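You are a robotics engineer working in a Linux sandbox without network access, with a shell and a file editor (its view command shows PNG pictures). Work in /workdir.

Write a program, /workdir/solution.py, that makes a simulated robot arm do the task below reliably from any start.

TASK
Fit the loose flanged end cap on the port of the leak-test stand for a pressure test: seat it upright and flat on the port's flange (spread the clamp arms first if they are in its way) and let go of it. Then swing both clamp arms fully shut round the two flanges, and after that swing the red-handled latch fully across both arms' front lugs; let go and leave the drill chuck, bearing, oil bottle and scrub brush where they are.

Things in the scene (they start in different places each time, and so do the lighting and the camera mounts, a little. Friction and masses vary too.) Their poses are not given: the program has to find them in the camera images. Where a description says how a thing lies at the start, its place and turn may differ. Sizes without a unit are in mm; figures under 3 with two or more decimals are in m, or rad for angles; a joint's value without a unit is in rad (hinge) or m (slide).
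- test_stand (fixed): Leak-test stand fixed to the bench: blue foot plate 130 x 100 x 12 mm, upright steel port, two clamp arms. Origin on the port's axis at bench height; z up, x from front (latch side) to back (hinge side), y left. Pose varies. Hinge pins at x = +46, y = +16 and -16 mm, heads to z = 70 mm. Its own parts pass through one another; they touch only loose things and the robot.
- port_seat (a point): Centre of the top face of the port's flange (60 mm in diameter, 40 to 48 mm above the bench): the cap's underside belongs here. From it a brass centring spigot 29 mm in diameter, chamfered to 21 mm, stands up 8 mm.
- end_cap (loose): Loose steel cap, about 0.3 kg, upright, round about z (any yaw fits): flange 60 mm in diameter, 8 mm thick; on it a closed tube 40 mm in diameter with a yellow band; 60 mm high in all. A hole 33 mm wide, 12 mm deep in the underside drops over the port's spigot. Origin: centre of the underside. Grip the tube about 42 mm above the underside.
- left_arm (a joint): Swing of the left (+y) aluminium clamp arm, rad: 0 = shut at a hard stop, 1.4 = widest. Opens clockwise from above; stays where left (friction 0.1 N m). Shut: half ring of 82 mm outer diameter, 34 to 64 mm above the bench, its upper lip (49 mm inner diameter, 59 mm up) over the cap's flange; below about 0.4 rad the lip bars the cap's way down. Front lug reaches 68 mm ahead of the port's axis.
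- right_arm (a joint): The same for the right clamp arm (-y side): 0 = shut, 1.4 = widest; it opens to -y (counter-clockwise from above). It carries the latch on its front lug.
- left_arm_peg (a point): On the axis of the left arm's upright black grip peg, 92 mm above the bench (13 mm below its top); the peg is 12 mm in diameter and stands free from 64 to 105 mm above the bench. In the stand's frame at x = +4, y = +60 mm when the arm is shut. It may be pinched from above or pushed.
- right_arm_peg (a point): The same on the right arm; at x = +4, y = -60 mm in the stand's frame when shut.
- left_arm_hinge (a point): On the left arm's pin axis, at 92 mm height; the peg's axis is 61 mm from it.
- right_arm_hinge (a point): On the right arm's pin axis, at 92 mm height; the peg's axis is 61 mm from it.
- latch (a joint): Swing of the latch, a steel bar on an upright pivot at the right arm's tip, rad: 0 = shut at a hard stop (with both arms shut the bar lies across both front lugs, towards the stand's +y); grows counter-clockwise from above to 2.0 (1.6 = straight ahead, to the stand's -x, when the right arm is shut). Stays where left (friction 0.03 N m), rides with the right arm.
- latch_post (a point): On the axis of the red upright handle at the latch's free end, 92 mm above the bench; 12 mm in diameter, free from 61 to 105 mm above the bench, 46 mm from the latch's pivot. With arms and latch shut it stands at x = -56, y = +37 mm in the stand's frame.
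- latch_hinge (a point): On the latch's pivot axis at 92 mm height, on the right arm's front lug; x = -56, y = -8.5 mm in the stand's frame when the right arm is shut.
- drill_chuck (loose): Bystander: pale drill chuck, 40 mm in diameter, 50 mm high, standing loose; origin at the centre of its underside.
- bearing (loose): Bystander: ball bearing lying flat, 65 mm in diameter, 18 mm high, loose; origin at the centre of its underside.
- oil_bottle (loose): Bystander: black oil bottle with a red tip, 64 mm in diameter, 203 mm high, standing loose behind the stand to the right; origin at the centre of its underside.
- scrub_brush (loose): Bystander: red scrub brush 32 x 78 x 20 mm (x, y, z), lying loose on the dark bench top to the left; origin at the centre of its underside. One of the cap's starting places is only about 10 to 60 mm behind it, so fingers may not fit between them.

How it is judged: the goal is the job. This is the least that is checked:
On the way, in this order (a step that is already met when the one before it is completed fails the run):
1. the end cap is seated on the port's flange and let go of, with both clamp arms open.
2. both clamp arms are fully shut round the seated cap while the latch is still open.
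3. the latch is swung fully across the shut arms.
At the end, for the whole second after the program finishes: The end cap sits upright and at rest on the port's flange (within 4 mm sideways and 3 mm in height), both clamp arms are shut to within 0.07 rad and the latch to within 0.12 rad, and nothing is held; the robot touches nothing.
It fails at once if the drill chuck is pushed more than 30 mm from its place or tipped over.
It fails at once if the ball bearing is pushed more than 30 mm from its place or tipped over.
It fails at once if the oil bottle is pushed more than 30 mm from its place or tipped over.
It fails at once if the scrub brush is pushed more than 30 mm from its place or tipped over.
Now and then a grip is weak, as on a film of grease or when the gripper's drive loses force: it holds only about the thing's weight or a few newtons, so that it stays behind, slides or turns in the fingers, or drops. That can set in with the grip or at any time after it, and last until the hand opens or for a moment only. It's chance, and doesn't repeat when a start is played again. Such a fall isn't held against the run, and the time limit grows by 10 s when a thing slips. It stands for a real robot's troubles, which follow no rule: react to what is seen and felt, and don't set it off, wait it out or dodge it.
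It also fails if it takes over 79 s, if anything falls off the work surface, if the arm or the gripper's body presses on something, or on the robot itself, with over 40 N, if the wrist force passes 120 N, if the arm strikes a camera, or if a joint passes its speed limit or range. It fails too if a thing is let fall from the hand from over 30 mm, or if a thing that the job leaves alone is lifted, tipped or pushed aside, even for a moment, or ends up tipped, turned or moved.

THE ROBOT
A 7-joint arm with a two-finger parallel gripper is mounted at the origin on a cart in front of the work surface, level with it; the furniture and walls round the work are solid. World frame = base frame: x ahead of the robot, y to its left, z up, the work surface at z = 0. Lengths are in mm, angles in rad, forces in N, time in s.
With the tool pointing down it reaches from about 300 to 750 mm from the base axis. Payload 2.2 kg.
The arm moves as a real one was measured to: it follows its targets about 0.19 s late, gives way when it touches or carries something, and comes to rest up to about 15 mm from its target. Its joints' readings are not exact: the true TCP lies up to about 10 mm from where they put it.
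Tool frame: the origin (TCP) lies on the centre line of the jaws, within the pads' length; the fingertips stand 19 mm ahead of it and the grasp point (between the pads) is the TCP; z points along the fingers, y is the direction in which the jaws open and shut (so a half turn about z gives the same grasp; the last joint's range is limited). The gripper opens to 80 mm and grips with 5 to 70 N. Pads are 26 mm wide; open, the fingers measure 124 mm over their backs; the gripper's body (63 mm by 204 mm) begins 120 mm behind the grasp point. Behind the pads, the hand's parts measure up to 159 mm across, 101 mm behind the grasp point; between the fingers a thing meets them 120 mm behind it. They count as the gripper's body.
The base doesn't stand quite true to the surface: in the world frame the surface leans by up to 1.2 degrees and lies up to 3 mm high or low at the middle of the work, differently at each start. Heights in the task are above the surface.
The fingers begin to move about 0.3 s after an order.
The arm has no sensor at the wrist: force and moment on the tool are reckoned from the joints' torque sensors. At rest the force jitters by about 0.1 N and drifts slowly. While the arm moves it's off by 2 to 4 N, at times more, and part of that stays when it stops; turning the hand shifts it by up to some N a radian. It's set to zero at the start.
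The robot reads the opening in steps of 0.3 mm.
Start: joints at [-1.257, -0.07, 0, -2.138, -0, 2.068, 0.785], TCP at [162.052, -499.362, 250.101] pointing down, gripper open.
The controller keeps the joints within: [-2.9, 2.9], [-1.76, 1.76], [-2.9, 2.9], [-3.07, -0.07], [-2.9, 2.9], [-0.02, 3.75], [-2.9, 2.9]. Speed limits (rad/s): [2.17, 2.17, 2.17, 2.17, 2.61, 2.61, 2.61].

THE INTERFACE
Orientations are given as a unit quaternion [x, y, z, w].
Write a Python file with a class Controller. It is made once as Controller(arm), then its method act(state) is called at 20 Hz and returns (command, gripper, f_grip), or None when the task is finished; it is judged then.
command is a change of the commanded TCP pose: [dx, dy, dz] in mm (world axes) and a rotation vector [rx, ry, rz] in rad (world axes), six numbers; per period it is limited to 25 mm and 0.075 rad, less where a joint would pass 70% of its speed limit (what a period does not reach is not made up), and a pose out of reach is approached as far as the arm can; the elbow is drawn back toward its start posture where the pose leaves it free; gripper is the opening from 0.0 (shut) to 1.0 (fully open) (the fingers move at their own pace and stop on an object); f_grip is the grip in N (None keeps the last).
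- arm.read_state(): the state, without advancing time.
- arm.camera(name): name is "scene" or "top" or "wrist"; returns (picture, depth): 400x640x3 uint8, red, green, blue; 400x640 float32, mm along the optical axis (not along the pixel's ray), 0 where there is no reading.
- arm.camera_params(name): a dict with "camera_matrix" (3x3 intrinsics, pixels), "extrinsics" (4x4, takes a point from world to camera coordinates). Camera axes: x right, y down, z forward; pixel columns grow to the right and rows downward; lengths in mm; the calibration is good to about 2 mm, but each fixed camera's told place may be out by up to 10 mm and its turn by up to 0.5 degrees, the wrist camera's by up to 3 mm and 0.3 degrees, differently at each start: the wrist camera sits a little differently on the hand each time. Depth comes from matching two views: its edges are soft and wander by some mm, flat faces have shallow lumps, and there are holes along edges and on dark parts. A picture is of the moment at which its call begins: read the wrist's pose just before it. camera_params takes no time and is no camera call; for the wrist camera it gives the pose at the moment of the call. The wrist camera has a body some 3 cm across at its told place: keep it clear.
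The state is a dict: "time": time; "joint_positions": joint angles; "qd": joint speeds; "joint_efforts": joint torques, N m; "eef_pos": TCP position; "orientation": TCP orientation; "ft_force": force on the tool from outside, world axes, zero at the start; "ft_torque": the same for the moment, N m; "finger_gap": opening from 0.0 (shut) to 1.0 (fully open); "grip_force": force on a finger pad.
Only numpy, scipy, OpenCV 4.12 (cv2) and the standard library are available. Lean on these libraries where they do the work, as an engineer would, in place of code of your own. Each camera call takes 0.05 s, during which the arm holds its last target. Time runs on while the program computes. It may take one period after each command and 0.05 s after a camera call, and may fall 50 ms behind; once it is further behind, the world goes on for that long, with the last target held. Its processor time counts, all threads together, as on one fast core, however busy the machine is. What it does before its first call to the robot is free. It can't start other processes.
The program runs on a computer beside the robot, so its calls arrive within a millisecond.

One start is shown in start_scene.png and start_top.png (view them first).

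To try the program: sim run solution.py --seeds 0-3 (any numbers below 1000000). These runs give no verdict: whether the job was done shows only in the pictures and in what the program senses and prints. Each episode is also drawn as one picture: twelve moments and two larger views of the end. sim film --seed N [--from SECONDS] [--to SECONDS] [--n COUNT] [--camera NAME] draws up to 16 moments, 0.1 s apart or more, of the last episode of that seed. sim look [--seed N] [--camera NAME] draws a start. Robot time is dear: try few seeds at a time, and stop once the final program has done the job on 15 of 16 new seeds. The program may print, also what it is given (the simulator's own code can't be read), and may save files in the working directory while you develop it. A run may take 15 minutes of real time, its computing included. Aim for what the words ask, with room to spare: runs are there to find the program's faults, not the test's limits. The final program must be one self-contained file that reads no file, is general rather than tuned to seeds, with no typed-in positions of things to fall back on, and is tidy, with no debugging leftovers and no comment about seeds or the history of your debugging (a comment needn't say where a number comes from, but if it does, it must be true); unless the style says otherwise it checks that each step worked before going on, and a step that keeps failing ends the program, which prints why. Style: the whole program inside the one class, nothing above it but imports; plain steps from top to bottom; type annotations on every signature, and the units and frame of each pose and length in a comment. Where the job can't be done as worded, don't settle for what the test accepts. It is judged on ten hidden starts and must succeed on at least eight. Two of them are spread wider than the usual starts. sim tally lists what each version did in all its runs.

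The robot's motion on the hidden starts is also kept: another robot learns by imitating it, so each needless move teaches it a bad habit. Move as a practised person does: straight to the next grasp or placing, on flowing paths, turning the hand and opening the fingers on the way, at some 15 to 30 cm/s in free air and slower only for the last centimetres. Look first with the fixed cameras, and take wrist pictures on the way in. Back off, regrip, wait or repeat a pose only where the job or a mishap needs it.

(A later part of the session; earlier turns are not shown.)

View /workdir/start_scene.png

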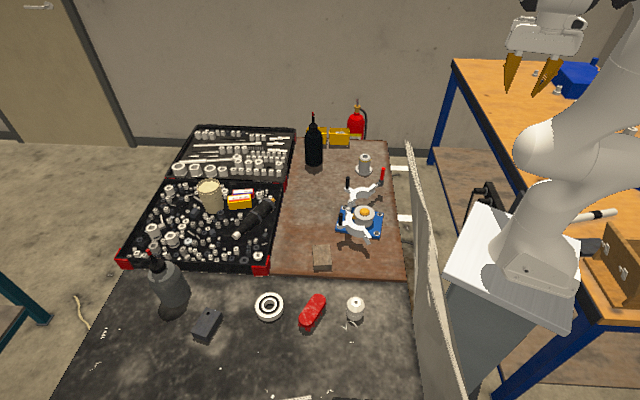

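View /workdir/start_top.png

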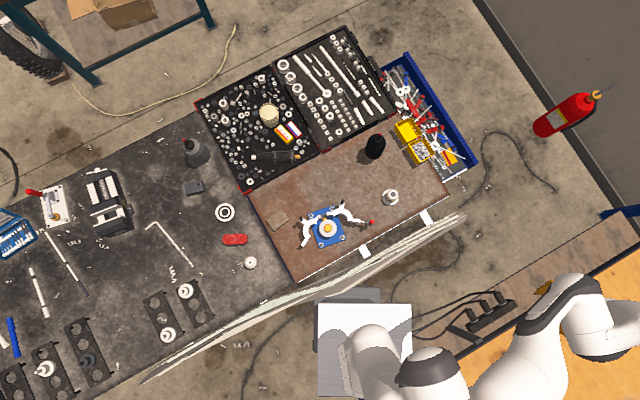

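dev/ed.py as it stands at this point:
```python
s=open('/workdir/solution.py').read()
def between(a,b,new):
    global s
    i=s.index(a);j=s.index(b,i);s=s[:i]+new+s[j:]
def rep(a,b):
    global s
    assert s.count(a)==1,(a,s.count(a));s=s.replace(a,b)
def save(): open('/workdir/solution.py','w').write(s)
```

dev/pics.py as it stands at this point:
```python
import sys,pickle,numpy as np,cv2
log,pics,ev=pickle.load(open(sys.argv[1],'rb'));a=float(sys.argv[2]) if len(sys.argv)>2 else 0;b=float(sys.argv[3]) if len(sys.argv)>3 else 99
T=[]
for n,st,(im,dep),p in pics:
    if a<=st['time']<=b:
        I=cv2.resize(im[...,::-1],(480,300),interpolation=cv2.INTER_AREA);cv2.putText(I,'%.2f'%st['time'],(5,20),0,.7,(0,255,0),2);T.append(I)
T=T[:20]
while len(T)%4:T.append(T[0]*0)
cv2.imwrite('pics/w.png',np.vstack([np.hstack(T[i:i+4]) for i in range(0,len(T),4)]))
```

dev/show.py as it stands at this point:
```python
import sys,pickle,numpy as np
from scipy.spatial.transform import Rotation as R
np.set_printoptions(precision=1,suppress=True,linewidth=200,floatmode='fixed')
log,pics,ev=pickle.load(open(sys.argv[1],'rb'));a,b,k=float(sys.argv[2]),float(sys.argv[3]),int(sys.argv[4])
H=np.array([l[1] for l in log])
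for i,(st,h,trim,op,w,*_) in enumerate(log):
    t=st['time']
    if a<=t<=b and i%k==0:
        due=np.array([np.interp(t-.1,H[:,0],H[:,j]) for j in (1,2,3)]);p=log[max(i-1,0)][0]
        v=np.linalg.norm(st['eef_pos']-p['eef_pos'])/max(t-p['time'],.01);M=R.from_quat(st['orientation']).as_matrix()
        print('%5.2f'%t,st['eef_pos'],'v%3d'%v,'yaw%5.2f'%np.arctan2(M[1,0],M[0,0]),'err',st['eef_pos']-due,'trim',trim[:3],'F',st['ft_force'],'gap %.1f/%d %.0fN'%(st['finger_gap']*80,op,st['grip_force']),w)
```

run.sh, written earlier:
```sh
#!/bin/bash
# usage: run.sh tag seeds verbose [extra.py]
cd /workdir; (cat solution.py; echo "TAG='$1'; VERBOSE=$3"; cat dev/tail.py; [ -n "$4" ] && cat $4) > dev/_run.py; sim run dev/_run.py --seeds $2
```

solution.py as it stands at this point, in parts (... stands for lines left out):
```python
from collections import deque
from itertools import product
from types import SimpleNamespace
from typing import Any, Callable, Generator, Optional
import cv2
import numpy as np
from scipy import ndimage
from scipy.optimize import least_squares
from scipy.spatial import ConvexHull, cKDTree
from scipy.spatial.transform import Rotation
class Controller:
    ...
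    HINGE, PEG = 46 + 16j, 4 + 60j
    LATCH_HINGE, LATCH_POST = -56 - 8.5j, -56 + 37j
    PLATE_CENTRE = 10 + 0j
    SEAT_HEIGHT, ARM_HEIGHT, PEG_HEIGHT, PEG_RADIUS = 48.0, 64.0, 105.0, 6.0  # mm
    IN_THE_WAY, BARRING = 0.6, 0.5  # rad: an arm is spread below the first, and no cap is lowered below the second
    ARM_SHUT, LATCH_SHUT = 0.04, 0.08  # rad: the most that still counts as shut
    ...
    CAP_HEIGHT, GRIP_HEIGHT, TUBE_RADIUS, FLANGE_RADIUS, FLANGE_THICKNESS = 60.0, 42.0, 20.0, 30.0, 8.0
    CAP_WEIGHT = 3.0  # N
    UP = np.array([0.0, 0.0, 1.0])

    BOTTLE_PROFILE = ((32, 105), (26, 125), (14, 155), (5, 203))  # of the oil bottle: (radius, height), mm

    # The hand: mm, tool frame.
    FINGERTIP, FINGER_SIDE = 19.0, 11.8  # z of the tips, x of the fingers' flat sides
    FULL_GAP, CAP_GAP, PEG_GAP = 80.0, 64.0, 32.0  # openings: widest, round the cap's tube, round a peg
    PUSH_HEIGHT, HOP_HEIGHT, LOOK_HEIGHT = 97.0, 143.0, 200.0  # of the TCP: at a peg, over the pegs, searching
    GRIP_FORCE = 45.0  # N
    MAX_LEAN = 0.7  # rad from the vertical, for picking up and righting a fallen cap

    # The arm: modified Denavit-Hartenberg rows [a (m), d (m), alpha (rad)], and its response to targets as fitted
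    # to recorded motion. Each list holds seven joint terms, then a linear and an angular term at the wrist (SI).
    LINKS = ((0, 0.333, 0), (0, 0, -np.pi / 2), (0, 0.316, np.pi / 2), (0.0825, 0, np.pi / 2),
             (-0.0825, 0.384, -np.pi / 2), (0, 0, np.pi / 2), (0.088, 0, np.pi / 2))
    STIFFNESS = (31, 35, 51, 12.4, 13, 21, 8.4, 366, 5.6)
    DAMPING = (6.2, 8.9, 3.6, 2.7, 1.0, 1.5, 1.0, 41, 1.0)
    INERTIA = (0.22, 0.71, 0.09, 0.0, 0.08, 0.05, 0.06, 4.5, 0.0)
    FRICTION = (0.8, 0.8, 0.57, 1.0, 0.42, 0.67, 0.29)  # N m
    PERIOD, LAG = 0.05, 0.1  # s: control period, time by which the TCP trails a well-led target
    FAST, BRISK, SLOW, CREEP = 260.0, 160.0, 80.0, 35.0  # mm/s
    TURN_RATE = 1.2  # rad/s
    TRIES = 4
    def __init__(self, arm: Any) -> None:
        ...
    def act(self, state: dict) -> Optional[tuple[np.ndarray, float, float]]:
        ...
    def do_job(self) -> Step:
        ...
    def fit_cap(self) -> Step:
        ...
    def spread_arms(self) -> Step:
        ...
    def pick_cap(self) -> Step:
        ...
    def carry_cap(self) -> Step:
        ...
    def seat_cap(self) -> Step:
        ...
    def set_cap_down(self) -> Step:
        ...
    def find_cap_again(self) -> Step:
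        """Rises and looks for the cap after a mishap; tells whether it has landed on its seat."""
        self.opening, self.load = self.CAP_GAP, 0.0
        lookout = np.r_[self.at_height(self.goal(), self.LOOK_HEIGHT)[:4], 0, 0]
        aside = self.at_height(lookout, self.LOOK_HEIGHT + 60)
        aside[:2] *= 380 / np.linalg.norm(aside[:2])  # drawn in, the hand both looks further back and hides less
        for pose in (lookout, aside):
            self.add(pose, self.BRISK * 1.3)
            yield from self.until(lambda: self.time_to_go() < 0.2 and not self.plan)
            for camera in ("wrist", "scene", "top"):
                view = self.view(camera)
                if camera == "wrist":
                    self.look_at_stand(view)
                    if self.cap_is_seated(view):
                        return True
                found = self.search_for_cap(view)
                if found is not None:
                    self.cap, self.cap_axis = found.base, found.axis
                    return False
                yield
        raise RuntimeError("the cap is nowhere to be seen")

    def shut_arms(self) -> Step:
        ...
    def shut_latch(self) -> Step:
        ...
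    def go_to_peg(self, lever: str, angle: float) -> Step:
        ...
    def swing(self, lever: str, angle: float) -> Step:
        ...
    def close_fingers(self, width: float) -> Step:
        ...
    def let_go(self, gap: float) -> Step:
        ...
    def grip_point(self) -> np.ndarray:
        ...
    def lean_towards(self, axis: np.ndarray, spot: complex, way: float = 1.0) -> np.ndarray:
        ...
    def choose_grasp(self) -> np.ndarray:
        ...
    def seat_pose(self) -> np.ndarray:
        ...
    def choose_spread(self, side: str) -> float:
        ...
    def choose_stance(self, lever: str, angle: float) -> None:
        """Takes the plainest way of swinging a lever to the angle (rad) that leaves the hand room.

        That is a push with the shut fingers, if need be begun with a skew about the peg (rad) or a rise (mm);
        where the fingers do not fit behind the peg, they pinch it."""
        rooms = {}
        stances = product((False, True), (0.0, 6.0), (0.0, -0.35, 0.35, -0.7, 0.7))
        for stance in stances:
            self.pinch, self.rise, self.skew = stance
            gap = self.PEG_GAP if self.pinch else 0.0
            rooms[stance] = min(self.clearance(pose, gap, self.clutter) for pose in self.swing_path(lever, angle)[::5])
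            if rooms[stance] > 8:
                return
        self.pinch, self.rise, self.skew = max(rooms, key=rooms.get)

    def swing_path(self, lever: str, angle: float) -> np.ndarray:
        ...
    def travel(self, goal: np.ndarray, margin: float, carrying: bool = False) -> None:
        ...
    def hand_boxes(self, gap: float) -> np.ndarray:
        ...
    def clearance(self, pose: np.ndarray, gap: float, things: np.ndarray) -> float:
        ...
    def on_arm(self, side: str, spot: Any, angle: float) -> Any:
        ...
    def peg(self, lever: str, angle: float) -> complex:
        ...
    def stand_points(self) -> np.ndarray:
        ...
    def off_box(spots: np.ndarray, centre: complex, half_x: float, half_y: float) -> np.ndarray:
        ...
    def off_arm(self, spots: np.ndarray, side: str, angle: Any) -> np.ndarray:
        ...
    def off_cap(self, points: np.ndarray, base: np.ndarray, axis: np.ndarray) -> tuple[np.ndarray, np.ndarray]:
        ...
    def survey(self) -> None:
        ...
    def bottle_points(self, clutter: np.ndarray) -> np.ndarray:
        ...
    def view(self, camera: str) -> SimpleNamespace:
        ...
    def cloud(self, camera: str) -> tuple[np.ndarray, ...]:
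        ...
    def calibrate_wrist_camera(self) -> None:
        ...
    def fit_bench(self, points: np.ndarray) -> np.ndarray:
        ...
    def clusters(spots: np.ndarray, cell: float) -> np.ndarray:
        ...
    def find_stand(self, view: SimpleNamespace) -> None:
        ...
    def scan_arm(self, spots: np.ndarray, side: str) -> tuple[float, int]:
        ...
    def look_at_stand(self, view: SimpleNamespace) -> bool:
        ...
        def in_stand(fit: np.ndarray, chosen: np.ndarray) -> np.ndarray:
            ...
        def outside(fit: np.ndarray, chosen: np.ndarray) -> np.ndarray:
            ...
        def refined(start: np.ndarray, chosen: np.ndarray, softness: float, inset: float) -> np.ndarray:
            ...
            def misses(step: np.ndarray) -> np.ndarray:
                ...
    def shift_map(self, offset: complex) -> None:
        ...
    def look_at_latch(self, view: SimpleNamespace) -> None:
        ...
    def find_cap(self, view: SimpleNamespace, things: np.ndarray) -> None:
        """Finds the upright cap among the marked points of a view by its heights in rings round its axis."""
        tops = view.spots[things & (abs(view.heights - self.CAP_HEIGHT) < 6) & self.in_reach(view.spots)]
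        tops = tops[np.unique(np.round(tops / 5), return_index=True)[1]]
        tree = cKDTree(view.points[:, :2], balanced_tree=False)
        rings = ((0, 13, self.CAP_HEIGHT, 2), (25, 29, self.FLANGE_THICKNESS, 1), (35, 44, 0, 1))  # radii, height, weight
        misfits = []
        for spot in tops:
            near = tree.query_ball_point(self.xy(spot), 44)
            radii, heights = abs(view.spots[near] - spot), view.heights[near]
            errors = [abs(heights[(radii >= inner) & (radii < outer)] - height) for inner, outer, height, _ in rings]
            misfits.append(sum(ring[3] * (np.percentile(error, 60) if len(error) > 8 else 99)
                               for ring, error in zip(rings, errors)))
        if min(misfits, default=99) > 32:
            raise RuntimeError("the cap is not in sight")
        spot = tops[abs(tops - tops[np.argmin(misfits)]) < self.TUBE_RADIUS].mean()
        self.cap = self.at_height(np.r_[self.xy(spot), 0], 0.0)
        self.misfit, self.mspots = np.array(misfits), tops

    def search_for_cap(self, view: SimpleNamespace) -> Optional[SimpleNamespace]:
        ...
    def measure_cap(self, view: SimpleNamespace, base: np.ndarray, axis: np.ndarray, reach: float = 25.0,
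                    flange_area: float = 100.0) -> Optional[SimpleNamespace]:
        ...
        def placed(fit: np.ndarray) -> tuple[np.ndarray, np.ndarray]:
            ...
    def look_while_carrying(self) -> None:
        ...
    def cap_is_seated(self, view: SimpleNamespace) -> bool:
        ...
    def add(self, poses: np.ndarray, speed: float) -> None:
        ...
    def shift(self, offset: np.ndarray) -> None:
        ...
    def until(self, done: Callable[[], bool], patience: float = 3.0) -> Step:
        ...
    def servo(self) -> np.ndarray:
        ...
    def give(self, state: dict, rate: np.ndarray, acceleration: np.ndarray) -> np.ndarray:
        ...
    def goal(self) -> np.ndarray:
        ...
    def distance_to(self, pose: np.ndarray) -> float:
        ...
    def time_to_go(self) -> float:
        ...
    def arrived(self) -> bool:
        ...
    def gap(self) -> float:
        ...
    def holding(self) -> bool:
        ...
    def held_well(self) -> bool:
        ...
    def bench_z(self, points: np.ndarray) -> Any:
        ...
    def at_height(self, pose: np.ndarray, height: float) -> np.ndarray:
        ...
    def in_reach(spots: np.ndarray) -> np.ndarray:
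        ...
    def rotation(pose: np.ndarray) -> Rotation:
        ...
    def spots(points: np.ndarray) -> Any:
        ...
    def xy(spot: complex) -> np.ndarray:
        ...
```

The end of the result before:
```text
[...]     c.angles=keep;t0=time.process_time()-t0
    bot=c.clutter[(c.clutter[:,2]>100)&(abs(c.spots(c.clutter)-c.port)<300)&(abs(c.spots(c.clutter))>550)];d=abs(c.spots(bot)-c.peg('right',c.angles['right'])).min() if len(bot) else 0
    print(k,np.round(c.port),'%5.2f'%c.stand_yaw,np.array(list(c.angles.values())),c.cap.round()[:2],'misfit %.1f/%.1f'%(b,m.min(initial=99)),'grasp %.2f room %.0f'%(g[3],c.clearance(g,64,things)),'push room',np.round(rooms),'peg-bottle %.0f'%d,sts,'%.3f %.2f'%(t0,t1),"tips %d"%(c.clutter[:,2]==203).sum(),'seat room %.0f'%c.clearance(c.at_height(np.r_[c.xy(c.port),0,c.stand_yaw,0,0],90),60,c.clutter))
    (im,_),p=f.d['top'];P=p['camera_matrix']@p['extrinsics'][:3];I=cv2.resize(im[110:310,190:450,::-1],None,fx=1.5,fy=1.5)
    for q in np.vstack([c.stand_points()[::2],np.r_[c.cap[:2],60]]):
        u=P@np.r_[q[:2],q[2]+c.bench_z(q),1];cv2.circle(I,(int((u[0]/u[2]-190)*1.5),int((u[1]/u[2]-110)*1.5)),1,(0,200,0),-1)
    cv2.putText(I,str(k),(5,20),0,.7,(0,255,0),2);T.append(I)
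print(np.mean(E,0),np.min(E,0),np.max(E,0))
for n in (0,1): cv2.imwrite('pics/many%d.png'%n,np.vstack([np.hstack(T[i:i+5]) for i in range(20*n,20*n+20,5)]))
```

```bash
cd /workdir && cp solution.py dev/solution_f.py && cat > dev/e7.py <<'EOF'
import sys; sys.path.insert(0,'dev')
import ed
from ed import *
rep("        self.misfit, self.mspots = np.array(misfits), tops\n","")
rep("if rooms[stance] > 8:","if rooms[stance] > 10:")
rep("""        lookout = np.r_[self.at_height(self.goal(), self.LOOK_HEIGHT)[:4], 0, 0]
        aside = self.at_height(lookout, self.LOOK_HEIGHT + 60)
""","""        lookout = np.r_[self.goal()[:4], 0, 0]
        lookout[2] = max(lookout[2], self.bench_z(lookout) + self.HOP_HEIGHT)
        aside = self.at_height(lookout, self.LOOK_HEIGHT)
""")
rep("97.0, 143.0, 200.0","97.0, 143.0, 260.0")
save()
EOF
python3 dev/e7.py
sed -i 's/^    m=c.misfit.copy.*E.append/    m=np.zeros(1);b=0;E.append/' dev/many.py
cat > dev/f_tpl.py <<'EOF'
def fault(s,st,r):
    w=s.where()
    if not hasattr(s,'tf') and w.startswith('carry_cap'):
        d=abs(s.spots(np.array(st['eef_pos']))-s.port)
        if not hasattr(s,'d0'): s.d0=d
        if COND: s.tf=st['time']; print('FAULT at',round(st['time'],2),np.round(st['eef_pos']),round(d))
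    if hasattr(s,'tf') and st['time']<s.tf+DUR and s.opening==0: return r[0],44/80,r[2]
    return r
EOF
sed 's/COND/True/; s/DUR/1.0/' dev/f_tpl.py > dev/f_stay.py
sed 's/COND/d<s.d0-12/; s/DUR/0.5/' dev/f_tpl.py > dev/f_mid.py
sed 's/COND/d<110/; s/DUR/0.5/' dev/f_tpl.py > dev/f_stand.py
export OPENBLAS_NUM_THREADS=1
dev/run.sh g 20 1 dev/f_stay.py; dev/run.sh h 21 1 dev/f_mid.py
```

```text
seed 20: ran (23.39 s, 0.29 s of it while the program computed)
  peaks (forces smoothed over 0.04 s; joint_speed as a share of its limit): {'wrist_N': 11.06, 'joint_speed': 0.47}
  printed:
     0.05 stand True (540.6+135.7j) 0.031 [0.633, 0.8, 0.0] tcp [ 162.  -499.2  249.2]
    start (541+136j) 0.03 {'left': 0.63, 'right': 0.8, 'latch': 1.18} [394.1 416.5   2.1] [0.  0.1 0. ]
     4.03 cap guess [394.1 416.5   2.1] -> (array([409.2, 423.4,   1.1]), array([-1.1,  0.8]), 1814) tcp [400.3 353.1 159.7]
     4.33 cap guess [409.2 423.4   1.1] -> (array([407.6, 422.9,   1.2]), array([-1.7,  1. ]), 1699) tcp [399.  416.1 147.9]
     4.73 cap guess [407.6 422.9   1.2] -> (array([407. , 424.3,   1.2]), array([-1.5,  0.8]), 1820) tcp [407.4 422.   89.6]
    FAULT at 5.73 [406. 425.  41.] 317
     6.18 cap guess [407.  424.3  26.4] -> (array([403. , 424.7,   3.1]), array([ 1.8, -0.8]), 1696) tcp [406.5 424.3  66. ]
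     6.18 stand False (553.5+143.4j) 0.031 [0.633, 0.8, 1.175] tcp [406.5 424.3  66. ]
     6.18 held [-1.6 -2.7 62.9] [0.3 1.5]
    The cap has slipped.
     8.33 stand False (553.5+143.4j) 0.031 [0.633, 0.8, 1.175] tcp [406.1 424.2 120.7]
     8.33 cap guess [553.5 143.4  56.9] -> None tcp [406.1 424.2 120.7]
     8.33 search 1.5 namespace(base=array([409.9, 421.6,   1.9]), axis=array([-0.,  0.,  1.]), area=np.float64(1692.9846813721822))
     8.49 cap guess [409.9 421.6   1.9] -> (array([410.4, 420.8,   1.8]), array([-1.7,  0.7]), 1805) tcp [405.6 423.4 138. ]
     8.69 cap guess [410.4 420.8   1.8] -> (array([410.3, 420.7,   1.8]), array([-1.5,  0.9]), 1765) tcp [405.3 422.6 140.3]
     9.09 cap guess [410.3 420.7   1.8] -> (array([409.7, 421.8,   1.8]), array([-1.5,  0.7]), 1785) tcp [409.6 418.8  91.9]
    10.59 cap guess [409.4 420.8  32.4] -> (array([409. , 420.8,  32.3]), array([-0.5,  1.1]), 1558) tcp [408.9 422.   72.9]
    10.59 stand False (553.5+143.4j) 0.031 [0.633, 0.8, 1.175] tcp [408.9 422.   72.9]
    10.59 held [-0.9  0.7 40.5] [ 0.5 -1.1]
    11.24 cap guess [468.1 304.3  78.2] -> (array([468.3, 303.9,  78.2]), array([-0.3,  1.2]), 1522) tcp [468.5 305.4 118.7]
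    11.24 stand True (548.3+142.8j) -0.003 [0.625, 0.8, 1.175] tcp [468.5 305.4 118.7]
    11.24 held [-0.9  1.1 40.5] [ 0.3 -1.2]
    11.54 cap guess [500.9 237.5  87.6] -> (array([500.9, 237.2,  87.6]), array([0.1, 1.1]), 1569) tcp [501.4 238.9 128.1]
    11.54 stand True (549.8+142j) -0.002 [0.622, 0.812, 1.175] tcp [501.4 238.9 128.1]
    11.54 held [-1.   1.5 40.5] [ 0.4 -1. ]
    11.79 cap guess [527.3 178.8  91.5] -> (array([527.5, 178.9,  91.4]), array([0.2, 1.9]), 1529) tcp [528.1 180.3 132. ]
    11.79 stand True (551.3+140.9j) 0.001 [0.636, 0.806, 1.135] tcp [528.1 180.3 132. ]
    11.79 held [-0.8  1.3 40.6] [ 0.4 -2. ]
    13.34 stand True (552.7+141.5j) -0.014 [0.603, 0.818, 1.135] tcp [550.1 142.1  96.6]
    13.34 cap guess [552.7 141.5  54.9] -> (array([552. , 142.1,  55. ]), array([-1.2,  0.8]), 1832) tcp [550.1 142.1  96.6]
    13.54 stand True (552.7+141.2j) -0.014 [0.604, 0.818, 1.135] tcp [554.1 142.4 120.7]
    13.99 stand True (552.4+141.6j) -0.014 [0.608, 0.818, 1.135] tcp [583.3 190.3 152.5]
    16.19 stand True (552.5+142.2j) -0.025 [0.0, 0.829, 1.135] tcp [581.8 199.  144.6]
    16.64 stand True (554.1+141j) -0.03 [0.0, 0.833, 1.135] tcp [608.  107.  152.5]
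    19.19 stand True (553.5+138.4j) -0.004 [-0.0, -0.0, 1.135] tcp [542.5  91.  148. ]
    19.64 stand True (552+138.8j) -0.004 [-0.0, -0.0, 1.131] tcp [474.2 116.8 148.4]
    21.94 stand True (551.2+140.1j) -0.006 [-0.001, -0.001, 0.019] tcp [471.7 167.  140.4]
    21.94 cap guess [551.2 140.1  55.5] -> (array([552. , 140.3,  55.6]), array([-1. ,  0.6]), 1216) tcp [471.7 167.  140.4]
    Done: cap seated, arms and latch shut.
    data/run_g_541_136.pkl end {'left': -0.001, 'right': -0.001, 'latch': 0.019}
seed 20 drawn, picture: /workdir/pics/film_72_20.png
1 run
seed 21: ran (18.13 s, 0.18 s of it while the program computed)
  peaks (forces smoothed over 0.04 s; joint_speed as a share of its limit): {'wrist_N': 7.63, 'joint_speed': 0.46}
  printed:
     0.05 stand True (506.9+207.7j) -0.272 [0.826, 1.07, 0.0] tcp [ 162.  -499.2  249.2]
    start (507+208j) -0.27 {'left': 0.83, 'right': 1.07, 'latch': 1.48} [496.7 -65.8  10.7] [0.9 0.5 0. ]
     2.48 cap guess [496.7 -65.8  10.7] -> (array([492.9, -85.9,   8.2]), array([0.3, 1.4]), 1822) tcp [ 463.9 -109.1  171.2]
     2.78 cap guess [492.9 -85.9   8.2] -> (array([492.5, -84.8,   8.4]), array([0.2, 1.2]), 1743) tcp [494.2 -73.6 150.6]
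     3.18 cap guess [492.5 -84.8   8.4] -> (array([492.4, -83.6,   8.2]), array([0.5, 1.2]), 1747) tcp [492.5 -83.5  97.3]
     4.63 cap guess [491.2 -85.8  31.8] -> (array([491.2, -84.5,  31.5]), array([0.6, 0.5]), 1516) tcp [492.8 -84.7  72.8]
     4.63 stand False (502.6+189.9j) -0.272 [0.826, 1.07, 1.475] tcp [492.8 -84.7  72.8]
     4.63 held [-1.6  0.1 41.3] [ 0.5 -0.7]
    FAULT at 4.88 [494. -69. 110.] 259
     5.28 cap guess [497.2  23.3 110.1] -> (array([496.8,  22.7,  98.9]), array([0.4, 0.4]), 1604) tcp [498.6  23.1 151.5]
     5.28 stand True (509.4+190.7j) -0.307 [0.826, 1.08, 1.38] tcp [498.6  23.1 151.5]
     5.28 held [-1.8  0.9 52.5] [ 0.5 -0.5]
    The cap has slipped.
     7.23 stand True (510.2+189.5j) -0.321 [0.826, 1.07, 1.404] tcp [497.8  -5.8 186.3]
     7.23 cap guess [510.2 189.5  50.7] -> (array([513.5, 188.7,  50.8]), array([0.4, 1.1]), 1125) tcp [497.8  -5.8 186.3]
     7.93 stand True (510+192.2j) -0.318 [0.791, 1.074, 1.404] tcp [539.2  85.2 177.6]
     8.38 stand True (508.2+194.7j) -0.298 [0.856, 1.056, 1.404] tcp [580.1 194.9 157.7]
    10.63 stand True (507.2+195.7j) -0.301 [0.0, 1.058, 1.404] tcp [553.5 243.7 137.8]
    11.08 stand True (509.3+195.4j) -0.332 [0.0, 1.092, 1.404] tcp [562.8 150.5 146.7]
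    13.83 stand True (507.5+193.5j) -0.311 [-0.0, -0.0, 1.404] tcp [464.  157.2 145.6]
    14.28 stand True (506.3+193.8j) -0.308 [-0.0, -0.0, 1.394] tcp [414.7 189.3 148. ]
    16.68 stand True (505.5+195.2j) -0.309 [-0.0, -0.0, -0.019] tcp [437.5 245.2 142.7]
    16.68 cap guess [505.5 195.2  55.1] -> (array([506. , 202.1,  55.2]), array([-0.1,  0.5]), 680) tcp [437.5 245.2 142.7]
    Giving up: the latch is shut, but the cap or an arm is out of place
    data/run_h_507_208.pkl end {'left': -0.0, 'right': -0.0, 'latch': -0.019}
seed 21 drawn, picture: /workdir/pics/film_73_21.png
1 run
```

View /workdir/pics/film_73_21.png

```bash
cd /workdir && export OPENBLAS_NUM_THREADS=1; python3 dev/pics.py data/run_h_507_208.pkl 4 30; python3 dev/show.py data/run_h_507_208.pkl 4.4 8 2;  python3 dev/show.py data/run_g_541_136.pkl 5.4 10.6 2
```

View /workdir/pics/w.png

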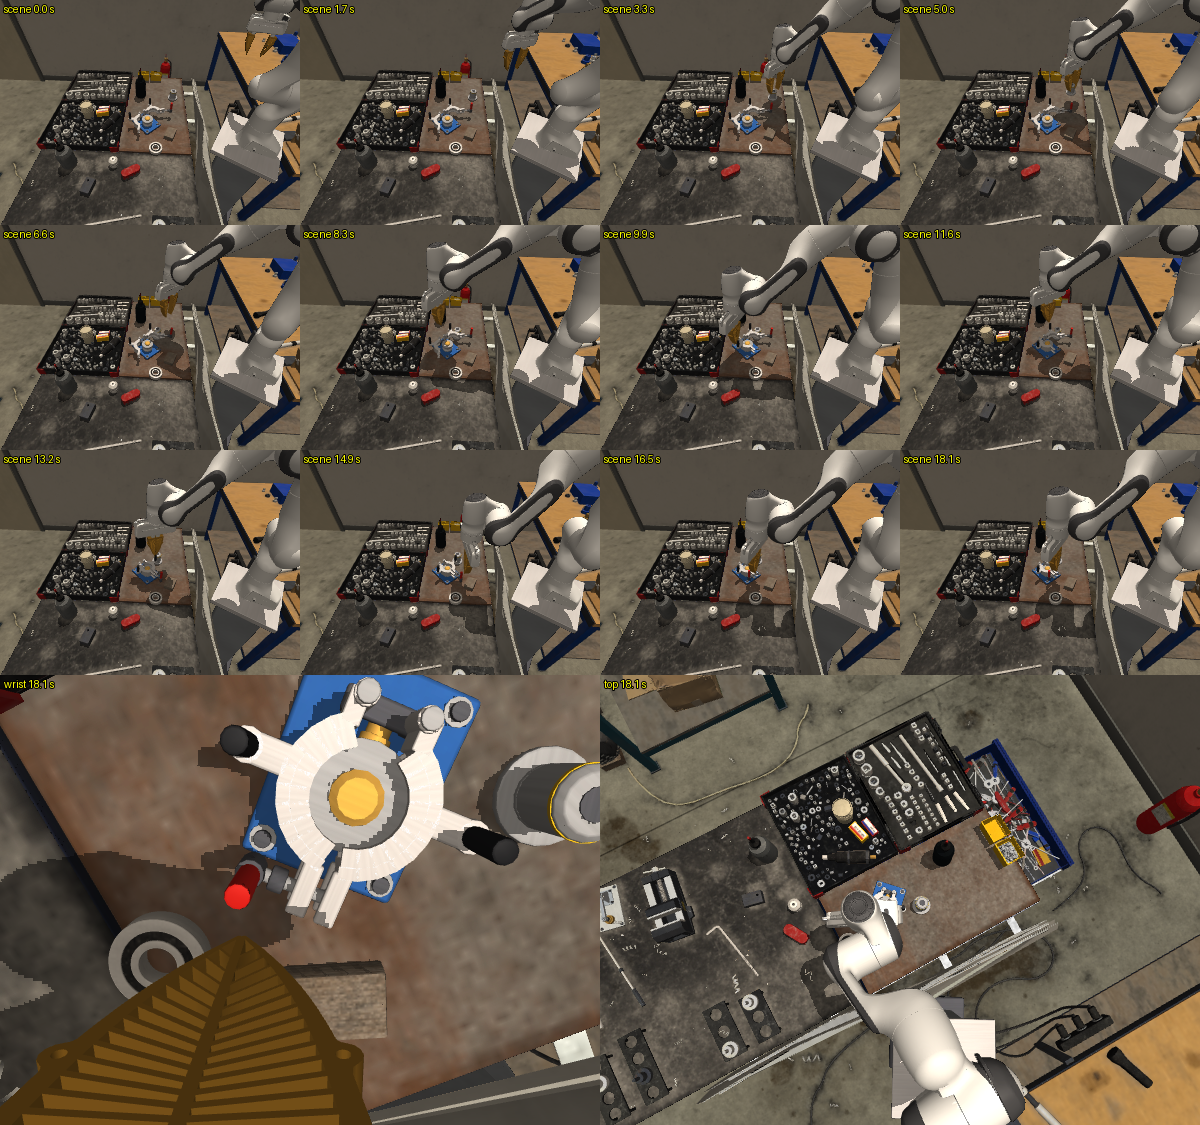

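```text
 4.43 [492.7 -82.6  51.2] v 31 yaw-0.21 err [-0.1  0.1 -1.6] trim [-0.7  1.3  2.2] F [-0.3  1.0 -3.7] gap 37.0/0 45N carry_cap:180
 4.53 [491.8 -82.9  58.6] v 92 yaw-0.20 err [-1.0 -0.2 -2.1] trim [-0.6  1.3  2.5] F [-0.3  1.9 -4.5] gap 37.0/0 45N carry_cap:180
 4.63 [492.8 -84.7  72.8] v158 yaw-0.20 err [-0.0 -2.0 -1.1] trim [-0.6  1.7  2.6] F [-0.5  1.1 -3.8] gap 37.0/0 45N carry_cap:189
 4.78 [494.6 -82.1  97.5] v157 yaw-0.20 err [ 1.6 -3.2  1.1] trim [-0.8  2.2  2.5] F [ 0.9 -0.9 -1.5] gap 37.0/0 45N carry_cap:182
 4.88 [493.7 -69.3 109.6] v196 yaw-0.21 err [ 0.2 -2.1  0.5] trim [-0.9  2.6  2.4] F [ 0.6 -0.7 -2.2] gap 37.0/0 45N carry_cap:182
 4.98 [493.1 -46.5 119.9] v263 yaw-0.21 err [-1.1  1.0 -0.1] trim [-0.8  2.6  2.4] F [-0.9  0.1 -1.9] gap 37.0/0 45N carry_cap:182
 5.08 [493.4 -21.5 129.7] v265 yaw-0.22 err [-1.8  2.9 -0.2] trim [-0.6  2.2  2.4] F [ 0.1  1.2 -2.7] gap 37.0/0 45N carry_cap:182
 5.18 [495.5   1.1 140.5] v247 yaw-0.22 err [-0.6  1.7  0.9] trim [-0.4  1.9  2.3] F [-0.8  0.8 -1.7] gap 37.0/0 45N carry_cap:182
 5.28 [498.6  23.1 151.5] v250 yaw-0.23 err [ 1.5 -0.1  2.3] trim [-0.8  1.9  1.7] F [ 0.3 -0.3  0.0] gap 42.2/0 0N set_cap_down:231
 5.43 [501.1  58.2 165.5] v236 yaw-0.24 err [ 2.4 -0.9  4.5] trim [-1.2  2.0  1.1] F [0.5 1.1 1.6] gap 44.1/0 0N set_cap_down:231
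 5.53 [500.1  78.7 170.5] v202 yaw-0.24 err [ 0.6 -1.2  4.2] trim [-1.3  2.2  0.4] F [ 0.3  2.7 -0.0] gap 44.1/0 0N set_cap_down:231
 5.63 [499.7  90.7 175.2] v 98 yaw-0.25 err [-0.4  1.6  3.6] trim [-1.3  2.1 -0.1] F [-0.7  3.4 -0.9] gap 44.1/0 0N set_cap_down:231
 5.73 [500.1  84.9 178.8] v113 yaw-0.25 err [-0.2  3.2  3.0] trim [-1.3  1.6 -0.6] F [0.2 3.8 0.7] gap 41.9/0 0N set_cap_down:231
 5.83 [500.4  63.9 177.3] v233 yaw-0.25 err [0.1 0.4 2.7] trim [-1.2  1.4 -1.0] F [ 0.3  1.0 -0.3] gap 33.3/0 0N set_cap_down:231
 5.93 [501.1  41.1 169.8] v236 yaw-0.25 err [ 0.7 -2.0  2.9] trim [-1.3  1.6 -1.4] F [-0.2 -0.2 -0.8] gap 23.4/60 0N let_go:341
 6.03 [501.0  22.8 158.4] v211 yaw-0.25 err [ 0.6 -0.9  2.7] trim [-1.4  1.8 -1.9] F [ 0.5  1.0 -0.4] gap 13.6/60 0N let_go:341
 6.13 [501.2   8.1 146.8] v175 yaw-0.25 err [0.7 0.8 1.7] trim [-1.5  1.8 -2.2] F [-0.8  0.1 -0.1] gap 3.7/60 0N let_go:341
 6.23 [502.0  -1.7 139.4] v104 yaw-0.24 err [1.5 0.6 0.4] trim [-1.7  1.6 -2.3] F [-0.3 -0.2 -0.3] gap 3.4/60 0N let_go:341
 6.33 [502.5  -5.9 137.1] v 30 yaw-0.25 err [ 2.0 -0.6  0.1] trim [-2.0  1.7 -2.3] F [-0.5  0.5 -0.5] gap 12.0/60 0N let_go:341
 6.43 [502.5  -6.0 137.1] v  4 yaw-0.25 err [ 2.0 -0.5  0.2] trim [-2.3  1.8 -2.3] F [-0.1  1.3 -0.8] gap 21.9/60 0N let_go:341
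 6.53 [502.5  -5.2 137.1] v  8 yaw-0.24 err [2.0 0.4 0.2] trim [-2.6  1.7 -2.3] F [ 0.6  0.7 -0.5] gap 31.7/64 0N find_cap_again:246
 6.63 [502.4  -5.0 137.1] v  2 yaw-0.24 err [1.9 0.6 0.2] trim [-2.9  1.7 -2.4] F [ 0.3  1.5 -1.5] gap 41.6/64 0N find_cap_again:246
 6.73 [499.7  -5.4 136.3] v 37 yaw-0.24 err [-0.8  0.2 -1.3] trim [-2.9  1.6 -2.3] F [0.2 0.6 0.3] gap 51.8/64 0N find_cap_again:246
 6.83 [497.0  -5.7 137.3] v 30 yaw-0.25 err [-3.5 -0.2 -4.4] trim [-2.5  1.6 -1.7] F [-0.3  1.6 -2.3] gap 58.8/64 0N find_cap_again:246
 6.93 [498.9  -5.9 146.0] v110 yaw-0.25 err [-1.5 -0.3 -5.0] trim [-2.1  1.7 -1.0] F [ 1.0  0.9 -1.1] gap 63.2/64 0N find_cap_again:246
 7.03 [501.3  -5.7 160.2] v150 yaw-0.25 err [ 1.0 -0.0 -3.3] trim [-2.2  1.7 -0.4] F [ 0.4 -0.1 -0.4] gap 63.8/64 0N find_cap_again:246
 7.13 [500.2  -5.6 174.6] v140 yaw-0.25 err [ 0.1  0.2 -2.1] trim [-2.3  1.7 -0.0] F [1.1 1.3 0.1] gap 64.1/64 0N find_cap_again:246
 7.23 [497.8  -5.8 186.3] v110 yaw-0.25 err [-2.2  0.1 -1.7] trim [-1.8  1.6  0.3] F [-0.4  1.6  0.6] gap 64.1/0 0N go_to_peg:300
 7.38 [497.0  -5.3 195.5] v 36 yaw-0.25 err [-3.0  0.4 -0.6] trim [-1.3  1.6  0.4] F [ 1.3 -0.5 -0.1] gap 64.1/0 0N go_to_peg:300
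 7.48 [499.1  -2.0 196.2] v 55 yaw-0.25 err [-2.4  0.1  0.1] trim [-0.9  1.6  0.4] F [-0.1 -1.7  1.9] gap 64.1/0 0N go_to_peg:300
 7.58 [506.1   8.9 194.3] v160 yaw-0.24 err [-0.4 -0.4  0.6] trim [-0.8  1.6  0.3] F [0.2 0.1 0.7] gap 64.1/0 0N go_to_peg:300
 7.68 [515.9  27.8 190.2] v230 yaw-0.22 err [ 1.1 -1.0  0.6] trim [-0.9  1.7  0.2] F [0.8 1.1 0.5] gap 57.9/0 0N go_to_peg:300
 7.78 [524.8  50.2 184.7] v250 yaw-0.19 err [ 0.2 -1.3 -0.2] trim [-1.0  1.9  0.2] F [0.8 1.4 1.0] gap 48.4/0 0N go_to_peg:300
 7.88 [534.0  73.4 179.7] v256 yaw-0.17 err [-0.5 -1.0 -0.3] trim [-0.9  2.1  0.3] F [-0.3  1.1 -0.8] gap 38.5/0 0N go_to_peg:300
 5.43 [407.3 424.9  42.1] v  7 yaw 1.02 err [ 1.5  0.0 -1.2] trim [-0.7  0.2  1.0] F [-2.0 -7.8  1.4] gap 64.1/0 0N close_fingers:335
 5.53 [407.3 424.5  41.8] v  4 yaw 1.02 err [ 1.5 -0.3 -1.4] trim [-0.9  0.3  1.2] F [-2.7 -7.9  1.8] gap 57.9/0 0N close_fingers:335
 5.63 [406.9 424.4  41.3] v  6 yaw 1.01 err [ 1.1 -0.4 -1.9] trim [-1.1  0.3  1.5] F [-1.2 -7.3  1.8] gap 48.4/0 0N close_fingers:335
 5.73 [406.2 424.6  40.8] v 11 yaw 1.01 err [ 0.3 -0.2 -2.4] trim [-1.2  0.4  1.8] F [-1.1 -8.9  1.9] gap 38.5/0 6N carry_cap:180
 5.83 [406.5 424.5  41.1] v  0 yaw 1.02 err [ 0.6 -0.4 -2.2] trim [-1.3  0.4  2.1] F [-3.3 -8.7 -2.2] gap 37.0/0 45N carry_cap:180
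 5.93 [406.7 424.5  41.9] v 12 yaw 1.02 err [ 0.8 -0.3 -2.2] trim [-1.4  0.5  2.5] F [-1.3 -8.3 -3.5] gap 35.7/0 44N carry_cap:180
 6.03 [405.3 424.3  46.4] v 59 yaw 1.02 err [-0.5 -0.5 -2.6] trim [-1.4  0.6  2.8] F [-2.4 -8.4 -5.0] gap 35.7/0 43N carry_cap:180
 6.13 [405.4 424.3  57.4] v129 yaw 1.02 err [-0.5 -0.6 -2.4] trim [-1.3  0.7  3.2] F [-2.0 -9.8 -0.7] gap 41.6/0 0N carry_cap:180
 6.28 [407.9 423.3  84.8] v189 yaw 1.02 err [1.2 0.3 3.4] trim [-1.6  0.7  2.8] F [-2.5 -8.3  1.7] gap 44.1/0 0N set_cap_down:231
 6.38 [409.4 419.4  99.3] v133 yaw 1.00 err [0.3 0.7 6.0] trim [-1.7  0.6  2.0] F [-1.7 -7.6  1.4] gap 44.1/0 0N set_cap_down:231
 6.48 [410.8 412.9 103.0] v 58 yaw 0.97 err [-1.1 -1.7  5.6] trim [-1.6  0.8  1.1] F [-0.9 -9.6  2.0] gap 44.1/0 0N set_cap_down:231
 6.58 [411.9 415.3  99.7] v 68 yaw 0.95 err [ 0.3 -1.6  4.9] trim [-1.5  1.1  0.4] F [ -2.0 -11.0   0.7] gap 44.1/0 0N set_cap_down:231
 6.68 [411.2 424.4  94.2] v110 yaw 0.94 err [1.7 2.2 4.9] trim [-1.8  0.9 -0.4] F [-3.0 -6.6  0.6] gap 44.1/0 0N set_cap_down:231
 6.78 [409.4 428.5  87.2] v 77 yaw 0.95 err [0.8 4.0 3.9] trim [-1.9  0.3 -1.0] F [-2.1 -6.9  0.5] gap 44.1/0 0N set_cap_down:231
 6.88 [409.2 426.8  79.8] v 77 yaw 0.94 err [0.7 2.2 2.5] trim [-2.0 -0.1 -1.4] F [-2.9 -7.9  0.3] gap 44.1/0 0N set_cap_down:231
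 6.98 [410.5 425.7  74.7] v 39 yaw 0.94 err [2.0 1.0 3.3] trim [-2.3 -0.2 -1.8] F [-6.3 -7.2 10.3] gap 44.1/0 5N set_cap_down:231
 7.08 [410.0 427.1  72.8] v 29 yaw 0.94 err [1.5 2.5 6.5] trim [-2.5 -0.6 -2.7] F [-2.7 -8.5  1.2] gap 41.9/0 0N set_cap_down:231
 7.18 [410.0 427.7  69.8] v 20 yaw 0.95 err [1.4 3.1 6.5] trim [-2.7 -1.0 -3.7] F [ -8.0 -10.2  15.2] gap 33.6/0 26N set_cap_down:231
 7.28 [410.2 427.8  70.2] v  0 yaw 0.95 err [1.7 3.1 7.9] trim [-2.9 -1.5 -4.9] F [-5.4 -8.8  8.7] gap 29.9/60 45N let_go:341
 7.38 [410.0 427.5  69.6] v 14 yaw 0.95 err [1.5 2.8 7.2] trim [-3.2 -1.9 -6.0] F [-3.2 -7.4  2.8] gap 33.6/60 19N let_go:341
 7.48 [409.6 426.1  66.8] v 34 yaw 0.95 err [1.0 1.5 4.4] trim [-3.4 -2.2 -6.8] F [-4.2 -6.8  3.1] gap 35.1/60 17N let_go:341
 7.58 [409.2 425.2  64.7] v 13 yaw 0.94 err [0.7 0.6 2.4] trim [-3.5 -2.3 -7.2] F [-2.2 -7.0  2.5] gap 37.9/64 3N find_cap_again:246
 7.68 [409.3 424.4  63.9] v 18 yaw 0.94 err [ 0.8 -0.3  1.6] trim [-3.6 -2.3 -7.5] F [-2.8 -7.7  1.0] gap 46.2/64 0N find_cap_again:246
 7.78 [408.4 422.1  61.3] v 40 yaw 0.94 err [-0.1 -2.6 -1.7] trim [-3.6 -2.0 -7.3] F [-1.9 -6.7  1.9] gap 56.1/64 0N find_cap_again:246
 7.88 [405.9 420.9  60.9] v 24 yaw 0.94 err [-2.5 -3.8 -6.3] trim [-3.3 -1.5 -6.6] F [-1.6 -8.0 -0.4] gap 59.5/64 0N find_cap_again:246
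 7.98 [405.0 421.9  67.1] v 84 yaw 0.94 err [-3.2 -3.0 -9.3] trim [-2.8 -1.0 -5.3] F [-1.6 -7.7 -0.4] gap 63.2/64 0N find_cap_again:246
 8.08 [406.3 423.1  80.8] v152 yaw 0.94 err [-1.6 -1.8 -8.2] trim [-2.5 -0.7 -4.0] F [-1.2 -8.3  0.4] gap 63.8/64 0N find_cap_again:246
 8.18 [407.2 423.6  97.3] v165 yaw 0.94 err [-0.3 -1.5 -5.1] trim [-2.5 -0.5 -3.1] F [-1.9 -8.1  0.9] gap 64.1/64 0N find_cap_again:246
 8.28 [406.6 424.1 113.2] v157 yaw 0.94 err [-0.6 -1.1 -3.6] trim [-2.4 -0.3 -2.5] F [-3.6 -9.1  1.2] gap 64.1/64 0N find_cap_again:246
 8.59 [406.0 423.0 141.4] v 80 yaw 0.94 err [-1.1 -2.3  2.6] trim [-2.1  0.2 -3.2] F [-2.8 -8.2  1.4] gap 64.1/64 0N pick_cap:154
 8.69 [405.3 422.6 140.3] v 24 yaw 0.95 err [-1.8 -2.6 -1.9] trim [-1.6  0.8 -2.8] F [-2.3 -8.8  1.3] gap 64.1/64 0N pick_cap:161
 8.84 [405.0 422.9 129.5] v 93 yaw 0.96 err [-2.8 -0.9 -3.1] trim [-1.2  1.0 -2.3] F [-3.2 -8.6  2.1] gap 64.1/64 0N pick_cap:154
 8.94 [407.7 422.1 116.6] v147 yaw 0.99 err [-0.9 -0.4 -1.5] trim [-1.0  1.0 -2.1] F [-1.8 -8.7  2.5] gap 64.1/64 0N pick_cap:154
 9.04 [409.6 419.5 100.1] v170 yaw 1.01 err [ 0.5 -2.0 -2.3] trim [-1.0  1.3 -1.8] F [-2.4 -9.3  1.1] gap 64.1/64 0N pick_cap:154
 9.19 [408.5 419.3  77.9] v140 yaw 1.02 err [-0.7 -2.0 -4.2] trim [-0.9  1.8 -0.9] F [-2.0 -8.2  0.7] gap 64.1/64 0N close_fingers:333
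 9.29 [407.8 421.1  68.6] v 85 yaw 1.02 err [-1.3 -0.3 -2.5] trim [-0.8  1.9 -0.4] F [-2.1 -8.3  1.4] gap 64.1/64 0N close_fingers:333
 9.39 [408.6 422.4  61.5] v 71 yaw 1.02 err [-0.4  0.7 -1.1] trim [-0.6  1.9 -0.2] F [-1.7 -8.4  3.0] gap 64.1/64 0N close_fingers:333
 9.49 [409.3 422.5  54.1] v 75 yaw 1.02 err [ 0.6  0.4 -1.0] trim [-0.7  1.8 -0.1] F [-1.2 -7.8  1.1] gap 64.1/0 0N close_fingers:335
 9.59 [409.3 422.4  47.1] v 65 yaw 1.02 err [ 0.7  0.1 -1.6] trim [-0.8  1.8  0.1] F [-1.3 -8.6 -0.4] gap 64.1/0 0N close_fingers:335
 9.69 [409.0 422.8  43.0] v 32 yaw 1.02 err [ 0.4  0.5 -1.9] trim [-0.9  1.7  0.4] F [-0.3 -8.6  1.5] gap 64.1/0 0N close_fingers:335
 9.79 [408.9 422.9  42.3] v  1 yaw 1.02 err [ 0.3  0.6 -1.5] trim [-0.9  1.6  0.7] F [-2.0 -8.5  1.7] gap 64.1/0 0N close_fingers:335
 9.89 [408.9 422.9  42.3] v  1 yaw 1.02 err [ 0.3  0.6 -1.4] trim [-1.0  1.5  0.9] F [-2.5 -8.5  1.7] gap 57.9/0 0N close_fingers:335
 9.99 [409.1 422.8  42.3] v  1 yaw 1.02 err [ 0.4  0.5 -1.5] trim [-1.0  1.5  1.1] F [-2.1 -8.6  1.0] gap 48.4/0 0N close_fingers:335
10.09 [409.0 422.8  42.3] v  2 yaw 1.02 err [ 0.4  0.5 -1.5] trim [-1.1  1.4  1.3] F [ -0.3 -10.1   1.6] gap 38.5/0 6N carry_cap:180
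10.19 [409.1 422.8  42.3] v  1 yaw 1.02 err [ 0.5  0.5 -1.4] trim [-1.2  1.3  1.5] F [-2.3 -8.0  0.1] gap 35.7/0 45N carry_cap:180
10.29 [408.9 422.4  42.7] v 10 yaw 1.02 err [ 0.3  0.1 -1.9] trim [-1.2  1.3  1.8] F [-1.9 -7.9 -4.1] gap 35.7/0 45N carry_cap:180
10.39 [407.8 420.7  45.9] v 50 yaw 1.02 err [-0.9 -1.6 -3.5] trim [-1.2  1.5  2.2] F [-1.1 -9.9 -3.3] gap 35.7/0 45N carry_cap:180
10.49 [407.7 420.7  56.3] v124 yaw 1.01 err [-1.0 -1.6 -4.0] trim [-1.0  1.7  2.8] F [-1.9 -9.2 -4.4] gap 35.7/0 45N carry_cap:180
10.59 [408.9 422.0  72.9] v175 yaw 1.01 err [ 0.2 -0.1 -2.2] trim [-1.0  1.7  3.2] F [-0.5 -8.0 -2.2] gap 35.7/0 45N carry_cap:189
```

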